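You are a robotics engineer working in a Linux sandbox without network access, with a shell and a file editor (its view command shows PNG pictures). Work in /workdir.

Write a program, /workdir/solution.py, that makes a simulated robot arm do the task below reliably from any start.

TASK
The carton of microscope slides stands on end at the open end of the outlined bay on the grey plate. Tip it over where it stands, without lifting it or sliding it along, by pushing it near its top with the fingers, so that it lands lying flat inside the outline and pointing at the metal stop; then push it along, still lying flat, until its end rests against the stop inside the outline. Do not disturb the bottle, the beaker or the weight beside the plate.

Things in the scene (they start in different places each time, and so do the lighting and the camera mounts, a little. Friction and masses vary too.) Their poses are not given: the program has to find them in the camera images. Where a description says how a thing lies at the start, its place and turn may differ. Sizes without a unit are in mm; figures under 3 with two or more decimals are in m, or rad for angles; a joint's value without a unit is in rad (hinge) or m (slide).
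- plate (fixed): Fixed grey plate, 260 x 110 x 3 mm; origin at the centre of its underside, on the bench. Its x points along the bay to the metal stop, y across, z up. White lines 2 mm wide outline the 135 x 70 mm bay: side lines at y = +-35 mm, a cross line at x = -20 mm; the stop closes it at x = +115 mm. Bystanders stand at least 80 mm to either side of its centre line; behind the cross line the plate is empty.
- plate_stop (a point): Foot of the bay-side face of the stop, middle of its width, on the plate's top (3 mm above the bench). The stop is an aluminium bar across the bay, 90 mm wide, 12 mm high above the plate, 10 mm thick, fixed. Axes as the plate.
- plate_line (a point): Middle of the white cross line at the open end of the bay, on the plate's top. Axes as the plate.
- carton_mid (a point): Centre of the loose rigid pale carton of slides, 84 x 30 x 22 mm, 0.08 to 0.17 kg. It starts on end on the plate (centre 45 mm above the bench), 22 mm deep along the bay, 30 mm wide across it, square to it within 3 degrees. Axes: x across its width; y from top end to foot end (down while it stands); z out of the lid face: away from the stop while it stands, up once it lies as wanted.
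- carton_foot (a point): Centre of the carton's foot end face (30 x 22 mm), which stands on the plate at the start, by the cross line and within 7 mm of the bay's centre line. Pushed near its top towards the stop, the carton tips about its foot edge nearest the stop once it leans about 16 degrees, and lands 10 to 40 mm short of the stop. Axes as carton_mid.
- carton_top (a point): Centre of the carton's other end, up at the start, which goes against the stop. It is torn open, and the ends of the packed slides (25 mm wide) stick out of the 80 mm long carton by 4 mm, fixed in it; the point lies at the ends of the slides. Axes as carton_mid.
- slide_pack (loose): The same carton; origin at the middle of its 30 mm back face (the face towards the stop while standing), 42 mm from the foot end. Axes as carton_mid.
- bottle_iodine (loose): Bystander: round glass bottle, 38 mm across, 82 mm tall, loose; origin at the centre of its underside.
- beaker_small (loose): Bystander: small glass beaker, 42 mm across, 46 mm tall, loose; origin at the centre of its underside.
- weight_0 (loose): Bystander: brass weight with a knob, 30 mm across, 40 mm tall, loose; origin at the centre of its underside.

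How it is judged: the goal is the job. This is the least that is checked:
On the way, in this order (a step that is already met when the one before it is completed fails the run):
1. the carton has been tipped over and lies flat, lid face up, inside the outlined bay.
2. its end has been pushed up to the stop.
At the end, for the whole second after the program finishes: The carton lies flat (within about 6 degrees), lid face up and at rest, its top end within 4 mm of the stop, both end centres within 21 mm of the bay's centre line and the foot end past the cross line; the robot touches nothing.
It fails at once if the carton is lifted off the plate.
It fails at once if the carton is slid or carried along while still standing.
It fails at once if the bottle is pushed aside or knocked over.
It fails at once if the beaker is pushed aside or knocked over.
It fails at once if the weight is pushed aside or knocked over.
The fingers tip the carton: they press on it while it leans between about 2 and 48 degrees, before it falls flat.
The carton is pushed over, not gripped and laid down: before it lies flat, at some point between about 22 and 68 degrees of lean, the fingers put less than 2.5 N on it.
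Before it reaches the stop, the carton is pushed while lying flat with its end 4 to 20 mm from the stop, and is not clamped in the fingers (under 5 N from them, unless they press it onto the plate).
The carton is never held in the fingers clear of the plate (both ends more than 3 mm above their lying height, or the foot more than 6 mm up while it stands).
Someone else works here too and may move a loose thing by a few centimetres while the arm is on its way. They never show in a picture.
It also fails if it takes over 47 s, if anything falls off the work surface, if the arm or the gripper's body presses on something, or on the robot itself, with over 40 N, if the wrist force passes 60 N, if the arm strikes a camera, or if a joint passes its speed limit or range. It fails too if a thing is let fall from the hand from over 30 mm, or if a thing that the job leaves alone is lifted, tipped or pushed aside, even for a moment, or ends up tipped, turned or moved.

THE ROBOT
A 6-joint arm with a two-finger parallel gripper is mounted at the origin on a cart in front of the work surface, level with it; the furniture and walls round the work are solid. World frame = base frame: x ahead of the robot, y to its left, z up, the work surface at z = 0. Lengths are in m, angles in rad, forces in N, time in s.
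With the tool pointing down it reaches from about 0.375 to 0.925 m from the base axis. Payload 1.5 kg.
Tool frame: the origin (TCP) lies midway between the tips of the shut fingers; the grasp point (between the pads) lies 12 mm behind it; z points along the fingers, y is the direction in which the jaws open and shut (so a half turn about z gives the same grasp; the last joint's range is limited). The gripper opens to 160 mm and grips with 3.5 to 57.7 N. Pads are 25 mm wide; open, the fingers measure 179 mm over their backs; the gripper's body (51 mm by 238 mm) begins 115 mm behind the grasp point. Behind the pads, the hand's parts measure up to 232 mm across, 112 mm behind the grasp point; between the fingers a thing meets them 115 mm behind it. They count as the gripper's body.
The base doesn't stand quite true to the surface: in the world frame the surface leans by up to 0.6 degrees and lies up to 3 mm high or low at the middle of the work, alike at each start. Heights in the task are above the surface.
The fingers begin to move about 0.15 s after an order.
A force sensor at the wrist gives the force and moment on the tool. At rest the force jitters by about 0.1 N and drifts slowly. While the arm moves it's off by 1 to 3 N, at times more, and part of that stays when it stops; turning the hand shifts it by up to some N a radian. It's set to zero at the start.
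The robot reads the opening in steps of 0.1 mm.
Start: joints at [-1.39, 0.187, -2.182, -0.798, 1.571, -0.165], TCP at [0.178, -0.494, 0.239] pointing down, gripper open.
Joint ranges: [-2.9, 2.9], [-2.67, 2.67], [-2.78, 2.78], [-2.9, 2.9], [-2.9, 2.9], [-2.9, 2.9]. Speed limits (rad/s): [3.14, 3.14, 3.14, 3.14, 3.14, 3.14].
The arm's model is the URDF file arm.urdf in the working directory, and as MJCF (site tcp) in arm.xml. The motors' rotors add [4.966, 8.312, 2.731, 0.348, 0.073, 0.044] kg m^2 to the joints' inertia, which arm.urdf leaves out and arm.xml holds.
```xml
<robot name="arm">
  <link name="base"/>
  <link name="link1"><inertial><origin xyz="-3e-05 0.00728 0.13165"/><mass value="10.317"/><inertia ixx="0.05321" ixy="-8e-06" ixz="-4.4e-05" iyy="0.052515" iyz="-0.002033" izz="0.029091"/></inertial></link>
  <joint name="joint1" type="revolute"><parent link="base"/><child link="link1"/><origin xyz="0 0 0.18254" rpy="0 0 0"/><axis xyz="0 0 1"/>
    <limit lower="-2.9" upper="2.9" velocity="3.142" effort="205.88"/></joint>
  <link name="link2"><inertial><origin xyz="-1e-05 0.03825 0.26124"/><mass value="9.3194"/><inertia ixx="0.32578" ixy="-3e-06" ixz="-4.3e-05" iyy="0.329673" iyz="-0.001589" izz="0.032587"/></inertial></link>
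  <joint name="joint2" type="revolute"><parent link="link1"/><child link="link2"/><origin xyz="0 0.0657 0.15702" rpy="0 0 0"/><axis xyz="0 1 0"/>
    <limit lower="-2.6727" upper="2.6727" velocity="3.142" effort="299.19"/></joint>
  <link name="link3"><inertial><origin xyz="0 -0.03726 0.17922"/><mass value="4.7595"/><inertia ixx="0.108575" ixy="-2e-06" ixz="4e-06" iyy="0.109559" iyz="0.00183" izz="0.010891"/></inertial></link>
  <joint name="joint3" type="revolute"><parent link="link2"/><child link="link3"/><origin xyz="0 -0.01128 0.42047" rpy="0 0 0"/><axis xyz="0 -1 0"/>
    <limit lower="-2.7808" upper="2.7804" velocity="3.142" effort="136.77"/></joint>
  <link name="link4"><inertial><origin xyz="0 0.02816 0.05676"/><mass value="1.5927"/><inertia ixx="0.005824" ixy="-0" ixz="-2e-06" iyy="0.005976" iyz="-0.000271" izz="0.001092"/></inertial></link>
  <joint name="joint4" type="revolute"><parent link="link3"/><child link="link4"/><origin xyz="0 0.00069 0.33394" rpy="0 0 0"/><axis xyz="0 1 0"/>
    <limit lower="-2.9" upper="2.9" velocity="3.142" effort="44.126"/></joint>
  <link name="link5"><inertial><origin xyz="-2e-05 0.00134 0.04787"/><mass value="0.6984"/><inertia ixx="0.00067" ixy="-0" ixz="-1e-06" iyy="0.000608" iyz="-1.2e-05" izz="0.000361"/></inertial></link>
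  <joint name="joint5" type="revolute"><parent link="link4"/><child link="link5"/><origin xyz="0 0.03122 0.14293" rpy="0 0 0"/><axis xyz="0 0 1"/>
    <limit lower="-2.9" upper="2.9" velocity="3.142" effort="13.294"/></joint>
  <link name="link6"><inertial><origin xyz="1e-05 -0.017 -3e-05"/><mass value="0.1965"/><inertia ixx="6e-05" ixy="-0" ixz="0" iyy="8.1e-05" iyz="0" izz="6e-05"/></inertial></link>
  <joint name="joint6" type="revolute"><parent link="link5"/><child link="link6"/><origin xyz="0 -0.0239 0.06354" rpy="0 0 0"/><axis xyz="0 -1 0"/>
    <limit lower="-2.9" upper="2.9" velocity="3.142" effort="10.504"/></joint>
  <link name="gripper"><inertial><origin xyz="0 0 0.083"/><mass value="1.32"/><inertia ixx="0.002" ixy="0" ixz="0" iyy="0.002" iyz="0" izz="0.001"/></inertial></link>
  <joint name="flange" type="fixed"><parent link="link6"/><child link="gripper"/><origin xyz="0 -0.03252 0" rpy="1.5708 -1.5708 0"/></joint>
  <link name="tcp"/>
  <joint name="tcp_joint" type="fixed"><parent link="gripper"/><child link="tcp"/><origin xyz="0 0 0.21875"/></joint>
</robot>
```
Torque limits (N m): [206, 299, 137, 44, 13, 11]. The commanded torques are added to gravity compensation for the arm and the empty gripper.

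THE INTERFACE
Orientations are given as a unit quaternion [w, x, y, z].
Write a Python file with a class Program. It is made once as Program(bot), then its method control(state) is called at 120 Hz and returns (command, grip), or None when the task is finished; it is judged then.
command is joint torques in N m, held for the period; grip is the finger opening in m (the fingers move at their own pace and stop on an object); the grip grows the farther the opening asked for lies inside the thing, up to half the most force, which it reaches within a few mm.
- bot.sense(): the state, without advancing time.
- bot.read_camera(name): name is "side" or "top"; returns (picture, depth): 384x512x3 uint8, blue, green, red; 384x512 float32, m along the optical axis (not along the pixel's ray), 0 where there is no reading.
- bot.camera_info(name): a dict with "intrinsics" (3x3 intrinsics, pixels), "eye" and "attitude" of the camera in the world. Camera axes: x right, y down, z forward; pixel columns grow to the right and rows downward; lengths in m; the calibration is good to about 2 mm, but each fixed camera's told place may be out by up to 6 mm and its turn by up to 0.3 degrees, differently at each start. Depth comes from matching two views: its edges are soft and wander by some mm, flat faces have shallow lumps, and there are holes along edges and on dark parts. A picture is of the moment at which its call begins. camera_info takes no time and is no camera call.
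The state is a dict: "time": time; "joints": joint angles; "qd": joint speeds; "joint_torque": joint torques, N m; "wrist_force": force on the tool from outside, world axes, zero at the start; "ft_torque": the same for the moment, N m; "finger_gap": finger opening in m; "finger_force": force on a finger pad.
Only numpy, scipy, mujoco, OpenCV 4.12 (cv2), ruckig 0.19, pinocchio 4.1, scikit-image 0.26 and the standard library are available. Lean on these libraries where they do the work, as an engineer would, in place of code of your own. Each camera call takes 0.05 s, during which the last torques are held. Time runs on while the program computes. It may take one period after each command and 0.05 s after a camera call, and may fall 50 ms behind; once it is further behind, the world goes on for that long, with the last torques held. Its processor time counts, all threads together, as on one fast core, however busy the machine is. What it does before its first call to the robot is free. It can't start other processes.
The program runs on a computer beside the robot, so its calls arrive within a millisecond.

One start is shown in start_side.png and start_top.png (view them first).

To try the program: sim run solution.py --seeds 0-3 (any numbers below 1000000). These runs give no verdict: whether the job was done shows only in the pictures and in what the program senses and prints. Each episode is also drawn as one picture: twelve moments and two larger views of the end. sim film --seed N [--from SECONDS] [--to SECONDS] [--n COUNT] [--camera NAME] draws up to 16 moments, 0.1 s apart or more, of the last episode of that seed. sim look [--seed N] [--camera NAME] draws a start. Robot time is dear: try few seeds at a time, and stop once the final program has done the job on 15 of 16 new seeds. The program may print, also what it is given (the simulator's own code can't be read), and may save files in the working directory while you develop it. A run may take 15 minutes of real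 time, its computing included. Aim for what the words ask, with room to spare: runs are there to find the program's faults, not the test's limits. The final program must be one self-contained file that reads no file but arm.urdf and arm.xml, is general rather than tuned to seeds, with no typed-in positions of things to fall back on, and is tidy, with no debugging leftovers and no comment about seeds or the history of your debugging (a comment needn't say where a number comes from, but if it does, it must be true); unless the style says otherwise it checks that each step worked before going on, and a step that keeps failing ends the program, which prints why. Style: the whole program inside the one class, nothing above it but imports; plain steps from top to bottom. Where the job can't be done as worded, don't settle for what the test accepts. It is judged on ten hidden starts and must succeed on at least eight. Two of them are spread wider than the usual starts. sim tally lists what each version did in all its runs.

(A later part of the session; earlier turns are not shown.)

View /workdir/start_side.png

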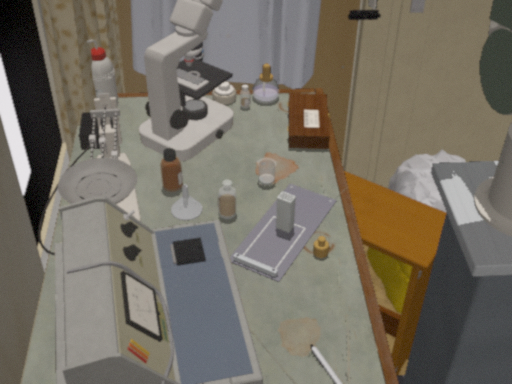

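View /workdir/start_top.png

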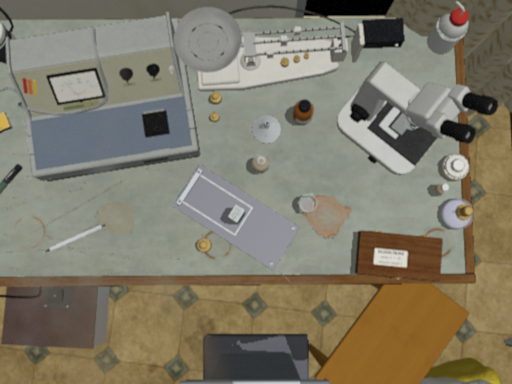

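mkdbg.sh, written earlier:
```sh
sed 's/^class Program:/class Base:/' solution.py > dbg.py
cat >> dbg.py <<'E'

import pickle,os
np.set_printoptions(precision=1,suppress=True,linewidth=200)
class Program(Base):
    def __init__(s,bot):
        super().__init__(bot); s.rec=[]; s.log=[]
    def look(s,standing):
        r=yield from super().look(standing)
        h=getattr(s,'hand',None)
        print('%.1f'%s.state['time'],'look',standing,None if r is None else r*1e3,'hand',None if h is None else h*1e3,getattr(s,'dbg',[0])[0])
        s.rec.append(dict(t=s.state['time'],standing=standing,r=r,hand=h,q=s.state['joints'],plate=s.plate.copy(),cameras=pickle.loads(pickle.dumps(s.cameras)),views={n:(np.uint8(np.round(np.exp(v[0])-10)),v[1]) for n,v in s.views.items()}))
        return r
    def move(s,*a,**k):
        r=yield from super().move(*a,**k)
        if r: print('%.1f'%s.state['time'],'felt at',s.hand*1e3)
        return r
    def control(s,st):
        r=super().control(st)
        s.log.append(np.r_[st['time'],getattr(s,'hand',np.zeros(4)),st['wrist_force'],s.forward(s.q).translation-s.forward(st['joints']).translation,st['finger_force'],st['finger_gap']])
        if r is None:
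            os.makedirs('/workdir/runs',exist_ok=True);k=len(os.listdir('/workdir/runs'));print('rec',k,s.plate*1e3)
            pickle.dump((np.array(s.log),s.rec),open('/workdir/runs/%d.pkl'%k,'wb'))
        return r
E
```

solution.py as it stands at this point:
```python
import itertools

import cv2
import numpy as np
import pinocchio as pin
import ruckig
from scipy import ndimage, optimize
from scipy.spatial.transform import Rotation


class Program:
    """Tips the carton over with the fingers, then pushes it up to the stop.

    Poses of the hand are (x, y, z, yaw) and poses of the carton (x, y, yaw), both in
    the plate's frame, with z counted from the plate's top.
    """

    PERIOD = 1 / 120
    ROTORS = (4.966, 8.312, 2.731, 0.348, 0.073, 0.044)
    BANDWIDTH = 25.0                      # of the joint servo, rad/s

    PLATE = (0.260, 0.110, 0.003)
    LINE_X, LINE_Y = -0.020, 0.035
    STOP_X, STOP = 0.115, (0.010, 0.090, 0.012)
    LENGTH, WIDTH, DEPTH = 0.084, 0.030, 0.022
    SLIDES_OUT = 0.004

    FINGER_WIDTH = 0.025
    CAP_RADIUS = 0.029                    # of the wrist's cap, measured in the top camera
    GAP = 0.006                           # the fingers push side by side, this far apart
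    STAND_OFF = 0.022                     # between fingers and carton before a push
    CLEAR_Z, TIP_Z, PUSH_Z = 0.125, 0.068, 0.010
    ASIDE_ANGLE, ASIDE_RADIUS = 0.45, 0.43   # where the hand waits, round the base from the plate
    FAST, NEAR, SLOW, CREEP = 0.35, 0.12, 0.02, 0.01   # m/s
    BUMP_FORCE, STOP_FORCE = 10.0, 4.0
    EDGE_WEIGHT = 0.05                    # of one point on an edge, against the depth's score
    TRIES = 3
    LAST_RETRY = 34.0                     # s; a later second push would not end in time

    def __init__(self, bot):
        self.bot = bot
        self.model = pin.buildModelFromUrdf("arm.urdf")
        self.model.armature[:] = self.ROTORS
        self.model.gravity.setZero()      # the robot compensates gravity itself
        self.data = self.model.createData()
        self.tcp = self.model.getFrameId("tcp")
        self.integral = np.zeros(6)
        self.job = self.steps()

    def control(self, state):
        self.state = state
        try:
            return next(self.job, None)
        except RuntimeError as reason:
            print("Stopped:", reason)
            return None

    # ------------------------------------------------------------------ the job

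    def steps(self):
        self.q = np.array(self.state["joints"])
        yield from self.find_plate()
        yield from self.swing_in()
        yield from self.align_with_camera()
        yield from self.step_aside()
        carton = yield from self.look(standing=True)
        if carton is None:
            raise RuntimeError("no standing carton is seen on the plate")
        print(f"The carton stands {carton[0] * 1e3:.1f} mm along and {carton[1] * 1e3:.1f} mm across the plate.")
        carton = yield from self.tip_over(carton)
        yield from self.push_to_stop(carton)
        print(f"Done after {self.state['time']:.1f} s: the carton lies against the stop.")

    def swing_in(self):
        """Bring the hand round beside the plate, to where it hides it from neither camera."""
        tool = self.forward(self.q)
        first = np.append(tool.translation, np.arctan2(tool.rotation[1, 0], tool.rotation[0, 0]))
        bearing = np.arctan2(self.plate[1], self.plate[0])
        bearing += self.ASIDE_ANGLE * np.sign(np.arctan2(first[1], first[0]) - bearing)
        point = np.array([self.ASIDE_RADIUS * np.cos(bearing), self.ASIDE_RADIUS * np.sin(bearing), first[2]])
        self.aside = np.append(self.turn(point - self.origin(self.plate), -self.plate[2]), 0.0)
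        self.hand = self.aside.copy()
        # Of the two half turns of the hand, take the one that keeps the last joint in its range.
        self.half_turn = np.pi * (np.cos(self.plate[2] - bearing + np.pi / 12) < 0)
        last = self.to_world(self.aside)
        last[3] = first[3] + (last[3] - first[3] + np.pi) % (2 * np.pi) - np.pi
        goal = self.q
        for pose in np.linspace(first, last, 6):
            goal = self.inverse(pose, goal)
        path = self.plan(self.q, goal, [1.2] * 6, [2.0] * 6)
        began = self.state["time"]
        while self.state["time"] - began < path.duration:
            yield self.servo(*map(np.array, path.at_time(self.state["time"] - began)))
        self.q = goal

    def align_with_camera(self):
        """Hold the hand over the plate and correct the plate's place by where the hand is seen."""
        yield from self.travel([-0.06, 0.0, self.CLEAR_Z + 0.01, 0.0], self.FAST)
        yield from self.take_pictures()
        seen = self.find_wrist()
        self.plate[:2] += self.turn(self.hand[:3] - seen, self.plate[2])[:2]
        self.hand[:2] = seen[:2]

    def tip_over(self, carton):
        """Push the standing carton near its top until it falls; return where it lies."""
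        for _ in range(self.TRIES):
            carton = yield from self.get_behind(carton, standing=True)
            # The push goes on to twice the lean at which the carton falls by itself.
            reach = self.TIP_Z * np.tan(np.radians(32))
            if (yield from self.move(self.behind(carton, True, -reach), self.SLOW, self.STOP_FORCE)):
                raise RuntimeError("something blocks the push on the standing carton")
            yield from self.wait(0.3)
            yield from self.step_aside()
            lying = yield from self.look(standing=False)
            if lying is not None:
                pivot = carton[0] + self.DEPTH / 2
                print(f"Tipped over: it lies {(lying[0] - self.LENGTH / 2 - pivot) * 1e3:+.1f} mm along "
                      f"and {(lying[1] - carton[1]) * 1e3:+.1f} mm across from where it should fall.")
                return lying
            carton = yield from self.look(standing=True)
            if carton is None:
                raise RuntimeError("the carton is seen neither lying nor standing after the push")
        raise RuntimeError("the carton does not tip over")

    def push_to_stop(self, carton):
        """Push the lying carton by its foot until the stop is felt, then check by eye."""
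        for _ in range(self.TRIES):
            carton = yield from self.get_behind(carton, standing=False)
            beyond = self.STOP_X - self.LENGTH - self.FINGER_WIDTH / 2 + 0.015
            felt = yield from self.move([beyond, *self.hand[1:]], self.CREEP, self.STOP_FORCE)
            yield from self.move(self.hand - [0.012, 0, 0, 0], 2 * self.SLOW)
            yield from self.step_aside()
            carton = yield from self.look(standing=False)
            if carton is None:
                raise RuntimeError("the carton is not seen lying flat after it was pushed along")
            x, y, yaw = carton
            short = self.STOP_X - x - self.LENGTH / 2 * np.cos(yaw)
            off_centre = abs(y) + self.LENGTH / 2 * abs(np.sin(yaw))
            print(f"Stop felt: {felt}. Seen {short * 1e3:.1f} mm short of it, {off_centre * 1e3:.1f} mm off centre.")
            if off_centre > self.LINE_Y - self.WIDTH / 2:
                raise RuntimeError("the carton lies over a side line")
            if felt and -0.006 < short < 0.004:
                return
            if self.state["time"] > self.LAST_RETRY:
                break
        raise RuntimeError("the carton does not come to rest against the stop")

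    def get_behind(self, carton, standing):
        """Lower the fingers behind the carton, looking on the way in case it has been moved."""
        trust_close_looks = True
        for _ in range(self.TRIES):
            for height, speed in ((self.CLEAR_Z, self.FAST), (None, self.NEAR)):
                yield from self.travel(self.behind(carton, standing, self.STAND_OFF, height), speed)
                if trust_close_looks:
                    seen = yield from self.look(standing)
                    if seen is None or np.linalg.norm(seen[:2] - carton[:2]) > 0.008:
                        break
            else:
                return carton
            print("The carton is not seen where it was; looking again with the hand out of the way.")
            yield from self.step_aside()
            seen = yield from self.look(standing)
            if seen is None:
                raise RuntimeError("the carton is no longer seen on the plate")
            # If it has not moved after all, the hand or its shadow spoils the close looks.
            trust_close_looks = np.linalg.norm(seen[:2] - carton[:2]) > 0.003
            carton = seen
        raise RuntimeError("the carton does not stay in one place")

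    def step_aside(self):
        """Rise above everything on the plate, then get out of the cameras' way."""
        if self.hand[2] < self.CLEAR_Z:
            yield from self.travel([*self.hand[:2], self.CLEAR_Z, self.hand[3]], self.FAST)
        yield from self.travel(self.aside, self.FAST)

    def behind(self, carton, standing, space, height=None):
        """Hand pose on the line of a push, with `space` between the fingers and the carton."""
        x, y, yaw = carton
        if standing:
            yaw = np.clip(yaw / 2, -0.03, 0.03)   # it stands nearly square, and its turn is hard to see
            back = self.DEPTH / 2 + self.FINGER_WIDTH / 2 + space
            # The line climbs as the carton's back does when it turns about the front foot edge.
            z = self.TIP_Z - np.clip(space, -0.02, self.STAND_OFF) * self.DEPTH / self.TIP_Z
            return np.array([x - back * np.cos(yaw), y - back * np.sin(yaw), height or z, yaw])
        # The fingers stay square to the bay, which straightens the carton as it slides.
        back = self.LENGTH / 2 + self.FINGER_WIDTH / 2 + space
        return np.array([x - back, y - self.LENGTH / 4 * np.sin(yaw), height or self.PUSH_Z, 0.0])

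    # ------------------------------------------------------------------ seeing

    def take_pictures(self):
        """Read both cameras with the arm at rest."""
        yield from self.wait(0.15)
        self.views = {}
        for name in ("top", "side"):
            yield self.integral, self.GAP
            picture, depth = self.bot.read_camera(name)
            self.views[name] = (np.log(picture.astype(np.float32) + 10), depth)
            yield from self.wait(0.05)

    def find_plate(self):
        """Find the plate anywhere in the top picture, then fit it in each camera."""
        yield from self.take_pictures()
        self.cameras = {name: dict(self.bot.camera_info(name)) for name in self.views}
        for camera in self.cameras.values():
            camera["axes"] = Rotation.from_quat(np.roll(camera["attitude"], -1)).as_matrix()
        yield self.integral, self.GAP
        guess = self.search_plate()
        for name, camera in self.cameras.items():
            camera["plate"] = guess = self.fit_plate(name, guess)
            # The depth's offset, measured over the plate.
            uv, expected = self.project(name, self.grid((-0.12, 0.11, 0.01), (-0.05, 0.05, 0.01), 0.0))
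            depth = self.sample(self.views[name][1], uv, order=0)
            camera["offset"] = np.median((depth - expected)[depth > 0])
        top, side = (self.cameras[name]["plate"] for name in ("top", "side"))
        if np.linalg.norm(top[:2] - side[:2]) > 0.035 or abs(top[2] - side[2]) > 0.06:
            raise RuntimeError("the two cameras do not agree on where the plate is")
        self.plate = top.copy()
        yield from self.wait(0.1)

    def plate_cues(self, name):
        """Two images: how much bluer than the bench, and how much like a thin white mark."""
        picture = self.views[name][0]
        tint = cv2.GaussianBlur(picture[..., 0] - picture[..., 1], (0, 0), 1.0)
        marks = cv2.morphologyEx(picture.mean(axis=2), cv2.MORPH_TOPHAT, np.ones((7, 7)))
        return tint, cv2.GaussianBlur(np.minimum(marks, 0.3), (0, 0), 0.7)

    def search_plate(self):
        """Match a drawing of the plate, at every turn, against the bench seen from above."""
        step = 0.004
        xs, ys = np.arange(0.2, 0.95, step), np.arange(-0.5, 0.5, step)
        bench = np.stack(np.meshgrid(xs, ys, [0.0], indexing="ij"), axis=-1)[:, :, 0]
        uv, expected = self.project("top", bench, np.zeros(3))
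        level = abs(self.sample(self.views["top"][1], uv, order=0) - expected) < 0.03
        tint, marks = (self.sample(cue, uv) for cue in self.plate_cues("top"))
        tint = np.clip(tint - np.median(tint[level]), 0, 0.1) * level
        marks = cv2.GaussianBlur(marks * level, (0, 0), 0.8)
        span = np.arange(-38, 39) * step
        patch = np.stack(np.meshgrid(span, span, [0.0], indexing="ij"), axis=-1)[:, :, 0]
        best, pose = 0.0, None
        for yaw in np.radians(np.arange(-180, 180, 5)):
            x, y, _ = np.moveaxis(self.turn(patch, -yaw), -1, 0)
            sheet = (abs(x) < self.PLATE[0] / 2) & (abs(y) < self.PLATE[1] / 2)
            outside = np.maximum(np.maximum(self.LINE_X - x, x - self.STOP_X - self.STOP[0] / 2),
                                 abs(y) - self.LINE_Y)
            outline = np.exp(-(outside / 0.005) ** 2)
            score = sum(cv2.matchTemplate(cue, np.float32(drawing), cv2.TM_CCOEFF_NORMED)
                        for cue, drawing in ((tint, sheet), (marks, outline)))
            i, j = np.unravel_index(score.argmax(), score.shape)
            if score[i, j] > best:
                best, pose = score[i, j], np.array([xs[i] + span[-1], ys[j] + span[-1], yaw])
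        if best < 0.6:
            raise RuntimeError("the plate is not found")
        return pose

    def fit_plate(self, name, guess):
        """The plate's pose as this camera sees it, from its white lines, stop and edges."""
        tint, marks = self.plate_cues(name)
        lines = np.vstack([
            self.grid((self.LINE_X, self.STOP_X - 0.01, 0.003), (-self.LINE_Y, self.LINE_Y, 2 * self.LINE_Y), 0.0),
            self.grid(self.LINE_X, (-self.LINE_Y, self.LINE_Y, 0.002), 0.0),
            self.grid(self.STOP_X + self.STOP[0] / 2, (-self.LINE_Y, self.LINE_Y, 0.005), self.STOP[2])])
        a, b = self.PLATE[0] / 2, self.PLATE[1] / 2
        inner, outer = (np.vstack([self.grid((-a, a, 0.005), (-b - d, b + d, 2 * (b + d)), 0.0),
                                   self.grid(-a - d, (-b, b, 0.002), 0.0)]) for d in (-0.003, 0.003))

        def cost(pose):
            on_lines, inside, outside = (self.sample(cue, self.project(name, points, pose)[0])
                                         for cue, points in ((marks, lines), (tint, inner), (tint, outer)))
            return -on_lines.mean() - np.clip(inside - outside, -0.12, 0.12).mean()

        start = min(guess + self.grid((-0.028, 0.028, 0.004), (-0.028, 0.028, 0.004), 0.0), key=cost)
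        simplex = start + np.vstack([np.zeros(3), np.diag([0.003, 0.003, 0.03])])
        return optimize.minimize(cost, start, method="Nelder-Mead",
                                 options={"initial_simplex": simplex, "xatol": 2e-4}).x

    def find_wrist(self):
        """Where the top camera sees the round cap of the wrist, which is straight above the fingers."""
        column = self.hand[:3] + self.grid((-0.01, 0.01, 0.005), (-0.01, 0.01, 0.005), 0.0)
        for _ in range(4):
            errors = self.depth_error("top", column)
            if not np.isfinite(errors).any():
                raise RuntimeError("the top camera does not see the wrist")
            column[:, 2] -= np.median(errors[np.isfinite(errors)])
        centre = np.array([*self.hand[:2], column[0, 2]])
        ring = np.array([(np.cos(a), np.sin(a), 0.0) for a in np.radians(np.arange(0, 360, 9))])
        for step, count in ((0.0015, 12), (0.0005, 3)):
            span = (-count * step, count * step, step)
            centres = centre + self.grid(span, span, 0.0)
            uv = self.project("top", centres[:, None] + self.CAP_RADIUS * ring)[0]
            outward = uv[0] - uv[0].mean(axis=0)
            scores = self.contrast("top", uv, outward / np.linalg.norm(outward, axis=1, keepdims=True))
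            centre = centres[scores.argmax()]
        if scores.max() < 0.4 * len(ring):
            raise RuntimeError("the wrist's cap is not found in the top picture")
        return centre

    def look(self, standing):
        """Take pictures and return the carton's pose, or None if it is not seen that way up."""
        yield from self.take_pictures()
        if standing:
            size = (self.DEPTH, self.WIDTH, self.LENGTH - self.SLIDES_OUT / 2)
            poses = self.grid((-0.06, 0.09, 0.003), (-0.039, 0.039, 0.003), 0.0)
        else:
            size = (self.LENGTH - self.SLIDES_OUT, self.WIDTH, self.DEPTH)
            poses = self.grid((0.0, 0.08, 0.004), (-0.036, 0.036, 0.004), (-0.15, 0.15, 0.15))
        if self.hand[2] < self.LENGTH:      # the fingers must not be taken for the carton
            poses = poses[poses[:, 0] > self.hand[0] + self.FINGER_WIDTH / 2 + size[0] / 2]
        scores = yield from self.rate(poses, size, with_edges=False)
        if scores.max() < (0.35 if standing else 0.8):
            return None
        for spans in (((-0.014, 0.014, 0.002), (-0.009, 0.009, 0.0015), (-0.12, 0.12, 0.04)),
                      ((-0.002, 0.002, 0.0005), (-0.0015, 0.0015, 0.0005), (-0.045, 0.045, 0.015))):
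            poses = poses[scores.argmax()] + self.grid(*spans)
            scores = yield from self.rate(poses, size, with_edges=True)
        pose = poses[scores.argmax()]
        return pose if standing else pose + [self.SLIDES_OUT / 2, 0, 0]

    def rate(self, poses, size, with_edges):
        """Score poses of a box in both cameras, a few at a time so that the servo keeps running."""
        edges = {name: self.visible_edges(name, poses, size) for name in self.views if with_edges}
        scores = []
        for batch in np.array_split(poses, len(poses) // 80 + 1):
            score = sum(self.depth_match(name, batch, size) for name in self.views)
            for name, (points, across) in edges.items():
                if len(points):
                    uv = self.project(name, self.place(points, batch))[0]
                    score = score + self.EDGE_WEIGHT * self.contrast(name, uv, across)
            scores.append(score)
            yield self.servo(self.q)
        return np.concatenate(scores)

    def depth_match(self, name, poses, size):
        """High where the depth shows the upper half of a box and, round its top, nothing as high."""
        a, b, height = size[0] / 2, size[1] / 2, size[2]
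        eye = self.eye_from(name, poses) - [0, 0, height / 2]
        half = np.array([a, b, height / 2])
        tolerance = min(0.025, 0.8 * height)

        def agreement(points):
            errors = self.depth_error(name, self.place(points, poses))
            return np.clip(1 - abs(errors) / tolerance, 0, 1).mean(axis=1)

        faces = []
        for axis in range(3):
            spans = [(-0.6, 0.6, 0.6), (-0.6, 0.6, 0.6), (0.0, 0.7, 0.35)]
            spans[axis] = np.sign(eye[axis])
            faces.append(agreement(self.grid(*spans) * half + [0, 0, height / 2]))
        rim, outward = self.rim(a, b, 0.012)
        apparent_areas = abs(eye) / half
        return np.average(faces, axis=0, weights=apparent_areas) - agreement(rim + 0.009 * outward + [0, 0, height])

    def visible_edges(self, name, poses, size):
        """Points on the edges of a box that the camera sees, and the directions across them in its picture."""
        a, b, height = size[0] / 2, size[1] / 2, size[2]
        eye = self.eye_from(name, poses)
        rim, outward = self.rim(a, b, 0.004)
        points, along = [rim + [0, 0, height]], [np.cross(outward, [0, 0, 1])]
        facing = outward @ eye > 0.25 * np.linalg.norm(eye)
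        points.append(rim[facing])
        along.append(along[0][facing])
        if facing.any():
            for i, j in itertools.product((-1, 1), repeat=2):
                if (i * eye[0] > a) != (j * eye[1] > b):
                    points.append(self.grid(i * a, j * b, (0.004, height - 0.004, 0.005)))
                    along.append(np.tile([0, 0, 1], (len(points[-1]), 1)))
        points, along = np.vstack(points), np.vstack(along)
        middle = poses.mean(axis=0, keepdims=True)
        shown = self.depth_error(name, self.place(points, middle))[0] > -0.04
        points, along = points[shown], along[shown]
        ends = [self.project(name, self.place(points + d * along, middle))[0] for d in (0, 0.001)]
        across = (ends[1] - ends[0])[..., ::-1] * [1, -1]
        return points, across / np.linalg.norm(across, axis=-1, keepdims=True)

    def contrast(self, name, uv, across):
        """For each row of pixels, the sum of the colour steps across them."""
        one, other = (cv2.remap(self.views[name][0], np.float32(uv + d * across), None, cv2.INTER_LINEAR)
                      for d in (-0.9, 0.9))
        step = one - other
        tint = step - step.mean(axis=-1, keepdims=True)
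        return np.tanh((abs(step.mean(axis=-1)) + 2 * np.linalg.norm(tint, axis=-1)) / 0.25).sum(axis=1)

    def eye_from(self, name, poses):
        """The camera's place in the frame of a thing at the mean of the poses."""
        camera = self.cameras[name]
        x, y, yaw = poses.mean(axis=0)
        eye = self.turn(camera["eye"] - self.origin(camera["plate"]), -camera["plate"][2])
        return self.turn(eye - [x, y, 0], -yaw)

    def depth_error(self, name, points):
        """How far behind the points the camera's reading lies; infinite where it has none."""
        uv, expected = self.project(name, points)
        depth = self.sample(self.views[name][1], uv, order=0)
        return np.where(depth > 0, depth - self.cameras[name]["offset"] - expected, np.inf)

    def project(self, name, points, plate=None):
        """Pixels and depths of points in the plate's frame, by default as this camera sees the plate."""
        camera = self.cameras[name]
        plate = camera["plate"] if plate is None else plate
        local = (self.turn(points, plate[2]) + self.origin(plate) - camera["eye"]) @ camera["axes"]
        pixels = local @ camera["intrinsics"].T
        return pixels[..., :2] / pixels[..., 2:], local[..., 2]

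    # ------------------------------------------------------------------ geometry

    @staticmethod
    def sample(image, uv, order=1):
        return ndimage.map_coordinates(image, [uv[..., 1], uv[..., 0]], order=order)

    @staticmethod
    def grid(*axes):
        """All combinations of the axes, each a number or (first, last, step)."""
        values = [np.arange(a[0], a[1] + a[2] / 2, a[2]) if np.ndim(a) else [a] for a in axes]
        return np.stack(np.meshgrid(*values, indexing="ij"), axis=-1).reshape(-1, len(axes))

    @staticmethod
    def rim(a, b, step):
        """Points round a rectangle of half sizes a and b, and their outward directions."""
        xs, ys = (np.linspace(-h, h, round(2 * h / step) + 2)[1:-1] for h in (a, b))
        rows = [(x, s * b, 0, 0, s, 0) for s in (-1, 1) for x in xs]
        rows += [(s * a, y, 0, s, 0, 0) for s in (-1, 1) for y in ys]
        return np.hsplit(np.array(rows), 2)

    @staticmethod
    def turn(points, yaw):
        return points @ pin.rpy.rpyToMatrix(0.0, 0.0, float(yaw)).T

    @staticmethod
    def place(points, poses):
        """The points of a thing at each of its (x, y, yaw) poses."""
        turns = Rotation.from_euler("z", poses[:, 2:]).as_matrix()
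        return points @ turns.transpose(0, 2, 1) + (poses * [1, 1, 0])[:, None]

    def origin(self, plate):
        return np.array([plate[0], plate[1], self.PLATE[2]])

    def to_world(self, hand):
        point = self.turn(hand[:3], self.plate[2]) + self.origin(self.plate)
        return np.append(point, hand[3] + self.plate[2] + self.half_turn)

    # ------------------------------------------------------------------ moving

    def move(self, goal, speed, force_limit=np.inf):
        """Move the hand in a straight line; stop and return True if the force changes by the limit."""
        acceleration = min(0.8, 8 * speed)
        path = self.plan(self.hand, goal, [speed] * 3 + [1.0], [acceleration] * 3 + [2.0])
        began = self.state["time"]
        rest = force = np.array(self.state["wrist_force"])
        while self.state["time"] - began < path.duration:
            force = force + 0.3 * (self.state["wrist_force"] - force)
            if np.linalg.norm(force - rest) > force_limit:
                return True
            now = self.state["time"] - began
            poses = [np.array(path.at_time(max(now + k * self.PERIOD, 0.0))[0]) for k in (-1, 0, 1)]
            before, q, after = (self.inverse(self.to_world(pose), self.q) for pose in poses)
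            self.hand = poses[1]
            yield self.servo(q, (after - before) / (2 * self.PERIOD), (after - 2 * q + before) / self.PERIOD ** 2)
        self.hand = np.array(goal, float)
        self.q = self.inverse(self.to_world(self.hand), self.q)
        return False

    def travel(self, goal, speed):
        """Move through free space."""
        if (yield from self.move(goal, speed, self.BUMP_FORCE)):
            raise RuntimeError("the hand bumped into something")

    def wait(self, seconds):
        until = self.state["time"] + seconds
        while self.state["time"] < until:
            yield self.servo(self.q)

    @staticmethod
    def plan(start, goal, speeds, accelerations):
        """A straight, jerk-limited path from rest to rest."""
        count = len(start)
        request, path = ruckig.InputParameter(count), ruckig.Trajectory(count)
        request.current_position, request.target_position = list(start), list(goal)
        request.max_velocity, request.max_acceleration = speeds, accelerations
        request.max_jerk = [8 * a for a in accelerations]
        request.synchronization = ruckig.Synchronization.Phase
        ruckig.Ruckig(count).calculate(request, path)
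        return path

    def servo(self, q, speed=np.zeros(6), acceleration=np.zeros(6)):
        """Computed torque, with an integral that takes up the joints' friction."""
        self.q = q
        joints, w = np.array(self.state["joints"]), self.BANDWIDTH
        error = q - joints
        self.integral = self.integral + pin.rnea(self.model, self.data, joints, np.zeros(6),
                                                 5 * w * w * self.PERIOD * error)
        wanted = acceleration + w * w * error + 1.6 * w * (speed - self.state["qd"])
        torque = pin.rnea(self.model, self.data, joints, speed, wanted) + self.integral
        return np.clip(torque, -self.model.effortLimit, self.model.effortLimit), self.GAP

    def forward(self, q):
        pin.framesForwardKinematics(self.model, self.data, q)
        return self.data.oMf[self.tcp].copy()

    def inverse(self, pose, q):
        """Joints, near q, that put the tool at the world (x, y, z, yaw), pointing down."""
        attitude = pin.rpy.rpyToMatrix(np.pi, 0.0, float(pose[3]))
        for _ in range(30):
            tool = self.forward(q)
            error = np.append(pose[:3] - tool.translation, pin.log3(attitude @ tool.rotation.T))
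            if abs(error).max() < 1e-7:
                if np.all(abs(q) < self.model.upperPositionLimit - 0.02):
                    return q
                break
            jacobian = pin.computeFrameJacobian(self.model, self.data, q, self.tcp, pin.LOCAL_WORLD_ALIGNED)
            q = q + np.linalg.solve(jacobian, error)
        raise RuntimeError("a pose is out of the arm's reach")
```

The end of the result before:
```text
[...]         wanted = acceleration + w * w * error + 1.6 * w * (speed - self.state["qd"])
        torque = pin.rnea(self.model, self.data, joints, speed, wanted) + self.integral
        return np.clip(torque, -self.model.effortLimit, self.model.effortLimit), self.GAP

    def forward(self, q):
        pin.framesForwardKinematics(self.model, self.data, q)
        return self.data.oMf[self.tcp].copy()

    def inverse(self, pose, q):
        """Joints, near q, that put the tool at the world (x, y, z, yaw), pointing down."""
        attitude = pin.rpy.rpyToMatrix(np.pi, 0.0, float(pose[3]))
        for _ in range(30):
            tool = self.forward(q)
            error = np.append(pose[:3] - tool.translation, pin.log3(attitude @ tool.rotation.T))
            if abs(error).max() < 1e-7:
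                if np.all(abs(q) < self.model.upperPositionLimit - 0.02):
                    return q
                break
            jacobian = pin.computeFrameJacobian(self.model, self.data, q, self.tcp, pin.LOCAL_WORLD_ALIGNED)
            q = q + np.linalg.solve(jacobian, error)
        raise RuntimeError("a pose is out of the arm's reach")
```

```bash
cd /workdir; sed -i 's/(0.35 if standing else 0.8)/(0.35 if standing else 0.7)/' solution.py; sim run solution.py --seeds 100-107
```

```text
seed 100: ran (26.85 s, 0.13 s of it while the program computed)
  peaks (forces smoothed over 0.04 s; joint_speed as a share of its limit): {'wrist_N': 4.2, 'joint_speed': 0.32}
  printed:
    The carton stands 1.5 mm along and -1.5 mm across the plate.
    Tipped over: it lies -0.5 mm along and -1.0 mm across from where it should fall.
    Stop felt: True. Seen 0.0 mm short of it, 1.5 mm off centre.
    Done after 25.6 s: the carton lies against the stop.
seed 101: ran (27.22 s, 0.13 s of it while the program computed)
  peaks (forces smoothed over 0.04 s; joint_speed as a share of its limit): {'wrist_N': 4.22, 'joint_speed': 0.33}
  printed:
    The carton stands 1.0 mm along and -0.5 mm across the plate.
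    Tipped over: it lies -2.0 mm along and +1.0 mm across from where it should fall.
    Stop felt: True. Seen -1.0 mm short of it, 0.6 mm off centre.
    Done after 25.9 s: the carton lies against the stop.
seed 102: ran (27.15 s, 0.13 s of it while the program computed)
  peaks (forces smoothed over 0.04 s; joint_speed as a share of its limit): {'wrist_N': 4.56, 'joint_speed': 0.38}
  printed:
    The carton stands 0.5 mm along and -0.5 mm across the plate.
    Tipped over: it lies -1.0 mm along and +1.0 mm across from where it should fall.
    Stop felt: True. Seen -1.5 mm short of it, 1.1 mm off centre.
    Done after 25.9 s: the carton lies against the stop.
seed 103: ran (26.6 s, 0.13 s of it while the program computed)
  peaks (forces smoothed over 0.04 s; joint_speed as a share of its limit): {'wrist_N': 4.17, 'joint_speed': 0.33}
  printed:
    The carton stands 4.0 mm along and -5.0 mm across the plate.
    Tipped over: it lies -2.0 mm along and +0.5 mm across from where it should fall.
    Stop felt: True. Seen -1.0 mm short of it, 4.5 mm off centre.
    Done after 25.3 s: the carton lies against the stop.
seed 104: ran (28.31 s, 0.14 s of it while the program computed)
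  peaks (forces smoothed over 0.04 s; joint_speed as a share of its limit): {'wrist_N': 5.07, 'joint_speed': 0.38}
  printed:
    The carton stands -4.5 mm along and 3.5 mm across the plate.
    Tipped over: it lies +1.0 mm along and +1.0 mm across from where it should fall.
    Stop felt: True. Seen -1.5 mm short of it, 5.1 mm off centre.
    Done after 27.0 s: the carton lies against the stop.
seed 105: ran (27.23 s, 0.12 s of it while the program computed)
  peaks (forces smoothed over 0.04 s; joint_speed as a share of its limit): {'wrist_N': 4.5, 'joint_speed': 0.38}
  printed:
    The carton stands 0.5 mm along and 0.5 mm across the plate.
    Tipped over: it lies +1.0 mm along and +1.5 mm across from where it should fall.
    Stop felt: True. Seen -0.5 mm short of it, 0.5 mm off centre.
    Done after 25.9 s: the carton lies against the stop.
seed 106: ran (27.32 s, 0.13 s of it while the program computed)
  peaks (forces smoothed over 0.04 s; joint_speed as a share of its limit): {'wrist_N': 4.06, 'joint_speed': 0.38}
  printed:
    The carton stands 1.0 mm along and 0.5 mm across the plate.
    Tipped over: it lies -0.0 mm along and -1.5 mm across from where it should fall.
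    Stop felt: True. Seen -0.5 mm short of it, 0.0 mm off centre.
    Done after 26.0 s: the carton lies against the stop.
seed 107: ran (26.82 s, 0.12 s of it while the program computed)
  peaks (forces smoothed over 0.04 s; joint_speed as a share of its limit): {'wrist_N': 3.88, 'joint_speed': 0.36}
  printed:
    The carton stands -2.5 mm along and -3.0 mm across the plate.
    Tipped over: it lies -0.5 mm along and +1.5 mm across from where it should fall.
    Stop felt: True. Seen -0.5 mm short of it, 2.0 mm off centre.
    Done after 25.5 s: the carton lies against the stop.
seed 100 drawn, picture: /workdir/pics/film_34_100.png
seed 101 drawn, picture: /workdir/pics/film_34_101.png
seed 102 drawn, picture: /workdir/pics/film_34_102.png
seed 103 drawn, picture: /workdir/pics/film_34_103.png
seed 104 drawn, picture: /workdir/pics/film_34_104.png
seed 105 drawn, picture: /workdir/pics/film_34_105.png
seed 106 drawn, picture: /workdir/pics/film_34_106.png
seed 107 drawn, picture: /workdir/pics/film_34_107.png
8 run
```

```bash
cd /workdir; sim run solution.py --seeds 108-115 | grep -v drawn; sim tally; python - <<'E'
import cv2,glob,numpy as np
T=[cv2.imread(glob.glob('pics/film_*_%d.png'%s)[0]) for s in range(100,116)]
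T=[cv2.resize(t[800:1030,160:430],None,fx=1.6,fy=1.6) for t in T]
cv2.imwrite('m.png',np.vstack([np.hstack(T[i:i+4]) for i in range(0,16,4)]))
E
```

View /workdir/m.png

```text
seed 108: ran (28.46 s, 0.13 s of it while the program computed)
  peaks (forces smoothed over 0.04 s; joint_speed as a share of its limit): {'wrist_N': 4.04, 'joint_speed': 0.38}
  printed:
    The carton stands -8.0 mm along and -5.0 mm across the plate.
    Tipped over: it lies +0.5 mm along and +2.0 mm across from where it should fall.
    Stop felt: True. Seen 0.5 mm short of it, 5.6 mm off centre.
    Done after 27.2 s: the carton lies against the stop.
seed 109: ran (27.59 s, 0.13 s of it while the program computed)
  peaks (forces smoothed over 0.04 s; joint_speed as a share of its limit): {'wrist_N': 3.88, 'joint_speed': 0.38}
  printed:
    The carton stands -1.5 mm along and -3.5 mm across the plate.
    Tipped over: it lies -1.5 mm along and +0.5 mm across from where it should fall.
    Stop felt: True. Seen 0.0 mm short of it, 4.1 mm off centre.
    Done after 26.3 s: the carton lies against the stop.
seed 110: ran (27.14 s, 0.11 s of it while the program computed)
  peaks (forces smoothed over 0.04 s; joint_speed as a share of its limit): {'wrist_N': 3.82, 'joint_speed': 0.38}
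  printed:
    The carton stands -7.0 mm along and 5.0 mm across the plate.
    Tipped over: it lies +4.0 mm along and +1.0 mm across from where it should fall.
    Stop felt: True. Seen -2.0 mm short of it, 5.0 mm off centre.
    Done after 25.8 s: the carton lies against the stop.
seed 111: ran (26.17 s, 0.13 s of it while the program computed)
  peaks (forces smoothed over 0.04 s; joint_speed as a share of its limit): {'wrist_N': 4.18, 'joint_speed': 0.37}
  printed:
    The carton stands 2.0 mm along and -4.5 mm across the plate.
    Tipped over: it lies -0.0 mm along and +2.0 mm across from where it should fall.
    Stop felt: True. Seen 1.0 mm short of it, 4.0 mm off centre.
    Done after 24.9 s: the carton lies against the stop.
seed 112: ran (27.67 s, 0.15 s of it while the program computed)
  peaks (forces smoothed over 0.04 s; joint_speed as a share of its limit): {'wrist_N': 4.87, 'joint_speed': 0.38}
  printed:
    The carton stands -11.0 mm along and 1.0 mm across the plate.
    Tipped over: it lies +0.5 mm along and -1.5 mm across from where it should fall.
    Stop felt: True. Seen 0.0 mm short of it, 1.1 mm off centre.
    Done after 26.4 s: the carton lies against the stop.
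seed 113: ran (26.87 s, 0.13 s of it while the program computed)
  peaks (forces smoothed over 0.04 s; joint_speed as a share of its limit): {'wrist_N': 4.29, 'joint_speed': 0.38}
  printed:
    The carton stands -3.0 mm along and 6.5 mm across the plate.
    Tipped over: it lies -1.5 mm along and -2.0 mm across from where it should fall.
    Stop felt: True. Seen -1.5 mm short of it, 4.0 mm off centre.
    Done after 25.6 s: the carton lies against the stop.
seed 114: ran (26.63 s, 0.15 s of it while the program computed)
  peaks (forces smoothed over 0.04 s; joint_speed as a share of its limit): {'wrist_N': 3.36, 'joint_speed': 0.36}
  printed:
    The carton stands 0.0 mm along and 2.0 mm across the plate.
    Tipped over: it lies -0.0 mm along and -0.0 mm across from where it should fall.
    Stop felt: True. Seen -1.0 mm short of it, 2.6 mm off centre.
    Done after 25.3 s: the carton lies against the stop.
seed 115: ran (28.94 s, 0.12 s of it while the program computed)
  peaks (forces smoothed over 0.04 s; joint_speed as a share of its limit): {'wrist_N': 4.19, 'joint_speed': 0.38}
  printed:
    The carton stands -12.5 mm along and 1.5 mm across the plate.
    Tipped over: it lies -0.0 mm along and +1.5 mm across from where it should fall.
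    Stop felt: True. Seen 0.5 mm short of it, 1.0 mm off centre.
    Done after 27.6 s: the carton lies against the stop.
8 run
version 1, cap.py: 1 runs, on seeds 0; peak wrist force 2 N, highest fall 0 mm, largest shift of a thing to be left alone 0 mm
version 2, cap.py: 11 runs, on seeds 1-11; peak wrist force 2 N, highest fall 0 mm, largest shift of a thing to be left alone 0 mm
version 3, t1.py: 1 runs, on seeds 4; peak wrist force 2 N, highest fall 0 mm, largest shift of a thing to be left alone 0 mm
version 4, dbg.py: 2 runs, on seeds 0-1; peak wrist force 4 N, highest fall 16 mm, largest shift of a thing to be left alone 0 mm
version 5, dbg.py: 4 runs, on seeds 1-4; peak wrist force 4 N, highest fall 12 mm, largest shift of a thing to be left alone 0 mm
version 6, dbg.py: 7 runs, on seeds 5-11; peak wrist force 5 N, highest fall 15 mm, largest shift of a thing to be left alone 0 mm
version 7, solution.py as it stands: 16 runs, on seeds 100-115; peak wrist force 5 N, highest fall 17 mm, largest shift of a thing to be left alone 0 mm
```

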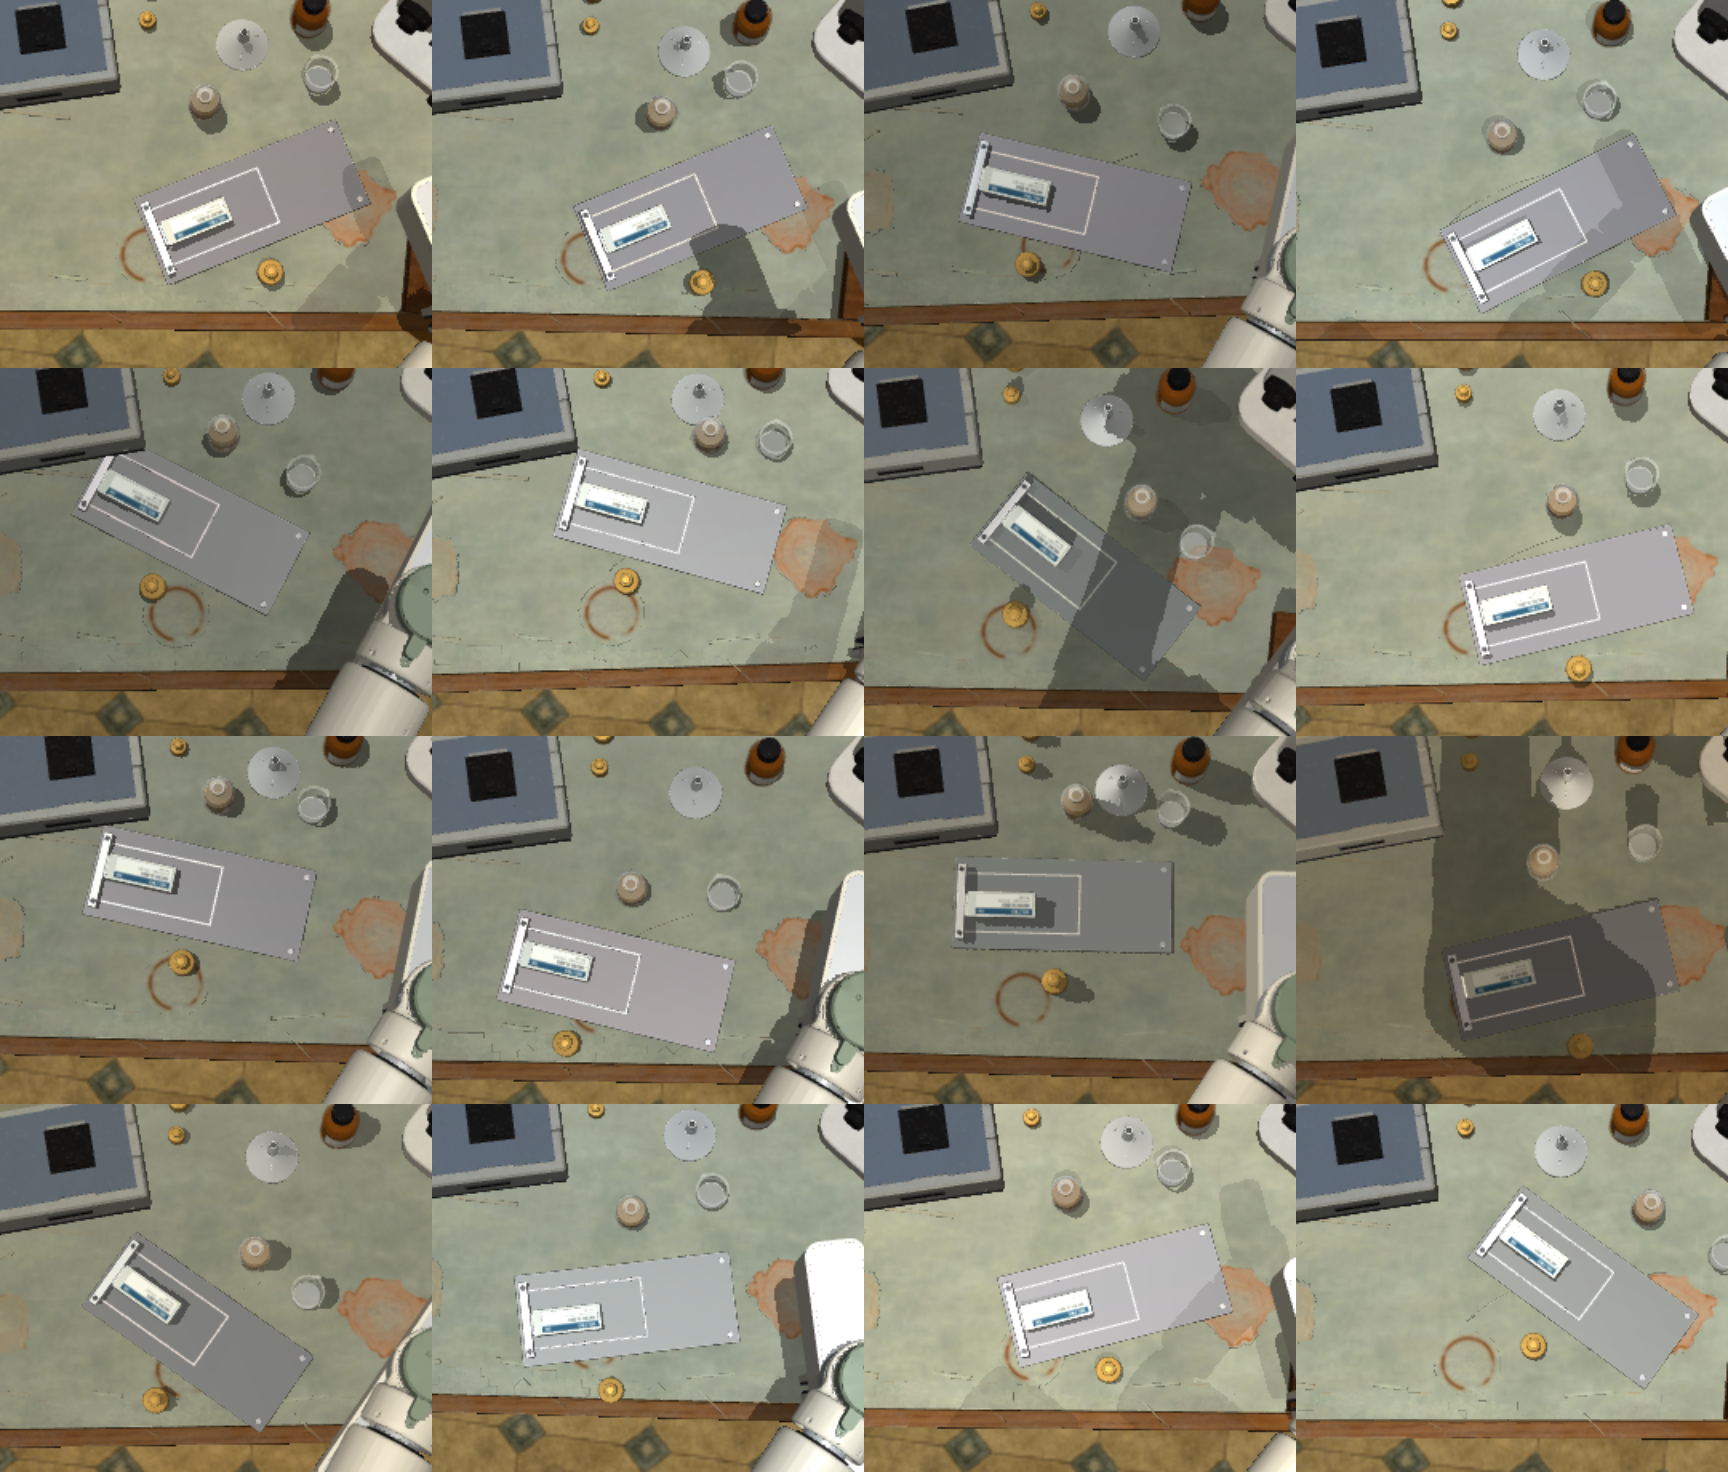

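```bash
cd /workdir; rm -rf a.py b.py w.py v.py v2.py v3.py rv.py off.py cap.py t1.py t1.pkl dbg.py with_dbg.py mkdbg.sh m.png m2.png data runs __pycache__; ls; sim tally solution.py | tail -1
```

```text
arm.urdf
arm.xml
pics
solution.py
start_side.png
start_top.png
version 7, solution.py as it stands: 16 runs, on seeds 100-115; peak wrist force 5 N, highest fall 17 mm, largest shift of a thing to be left alone 0 mm
```

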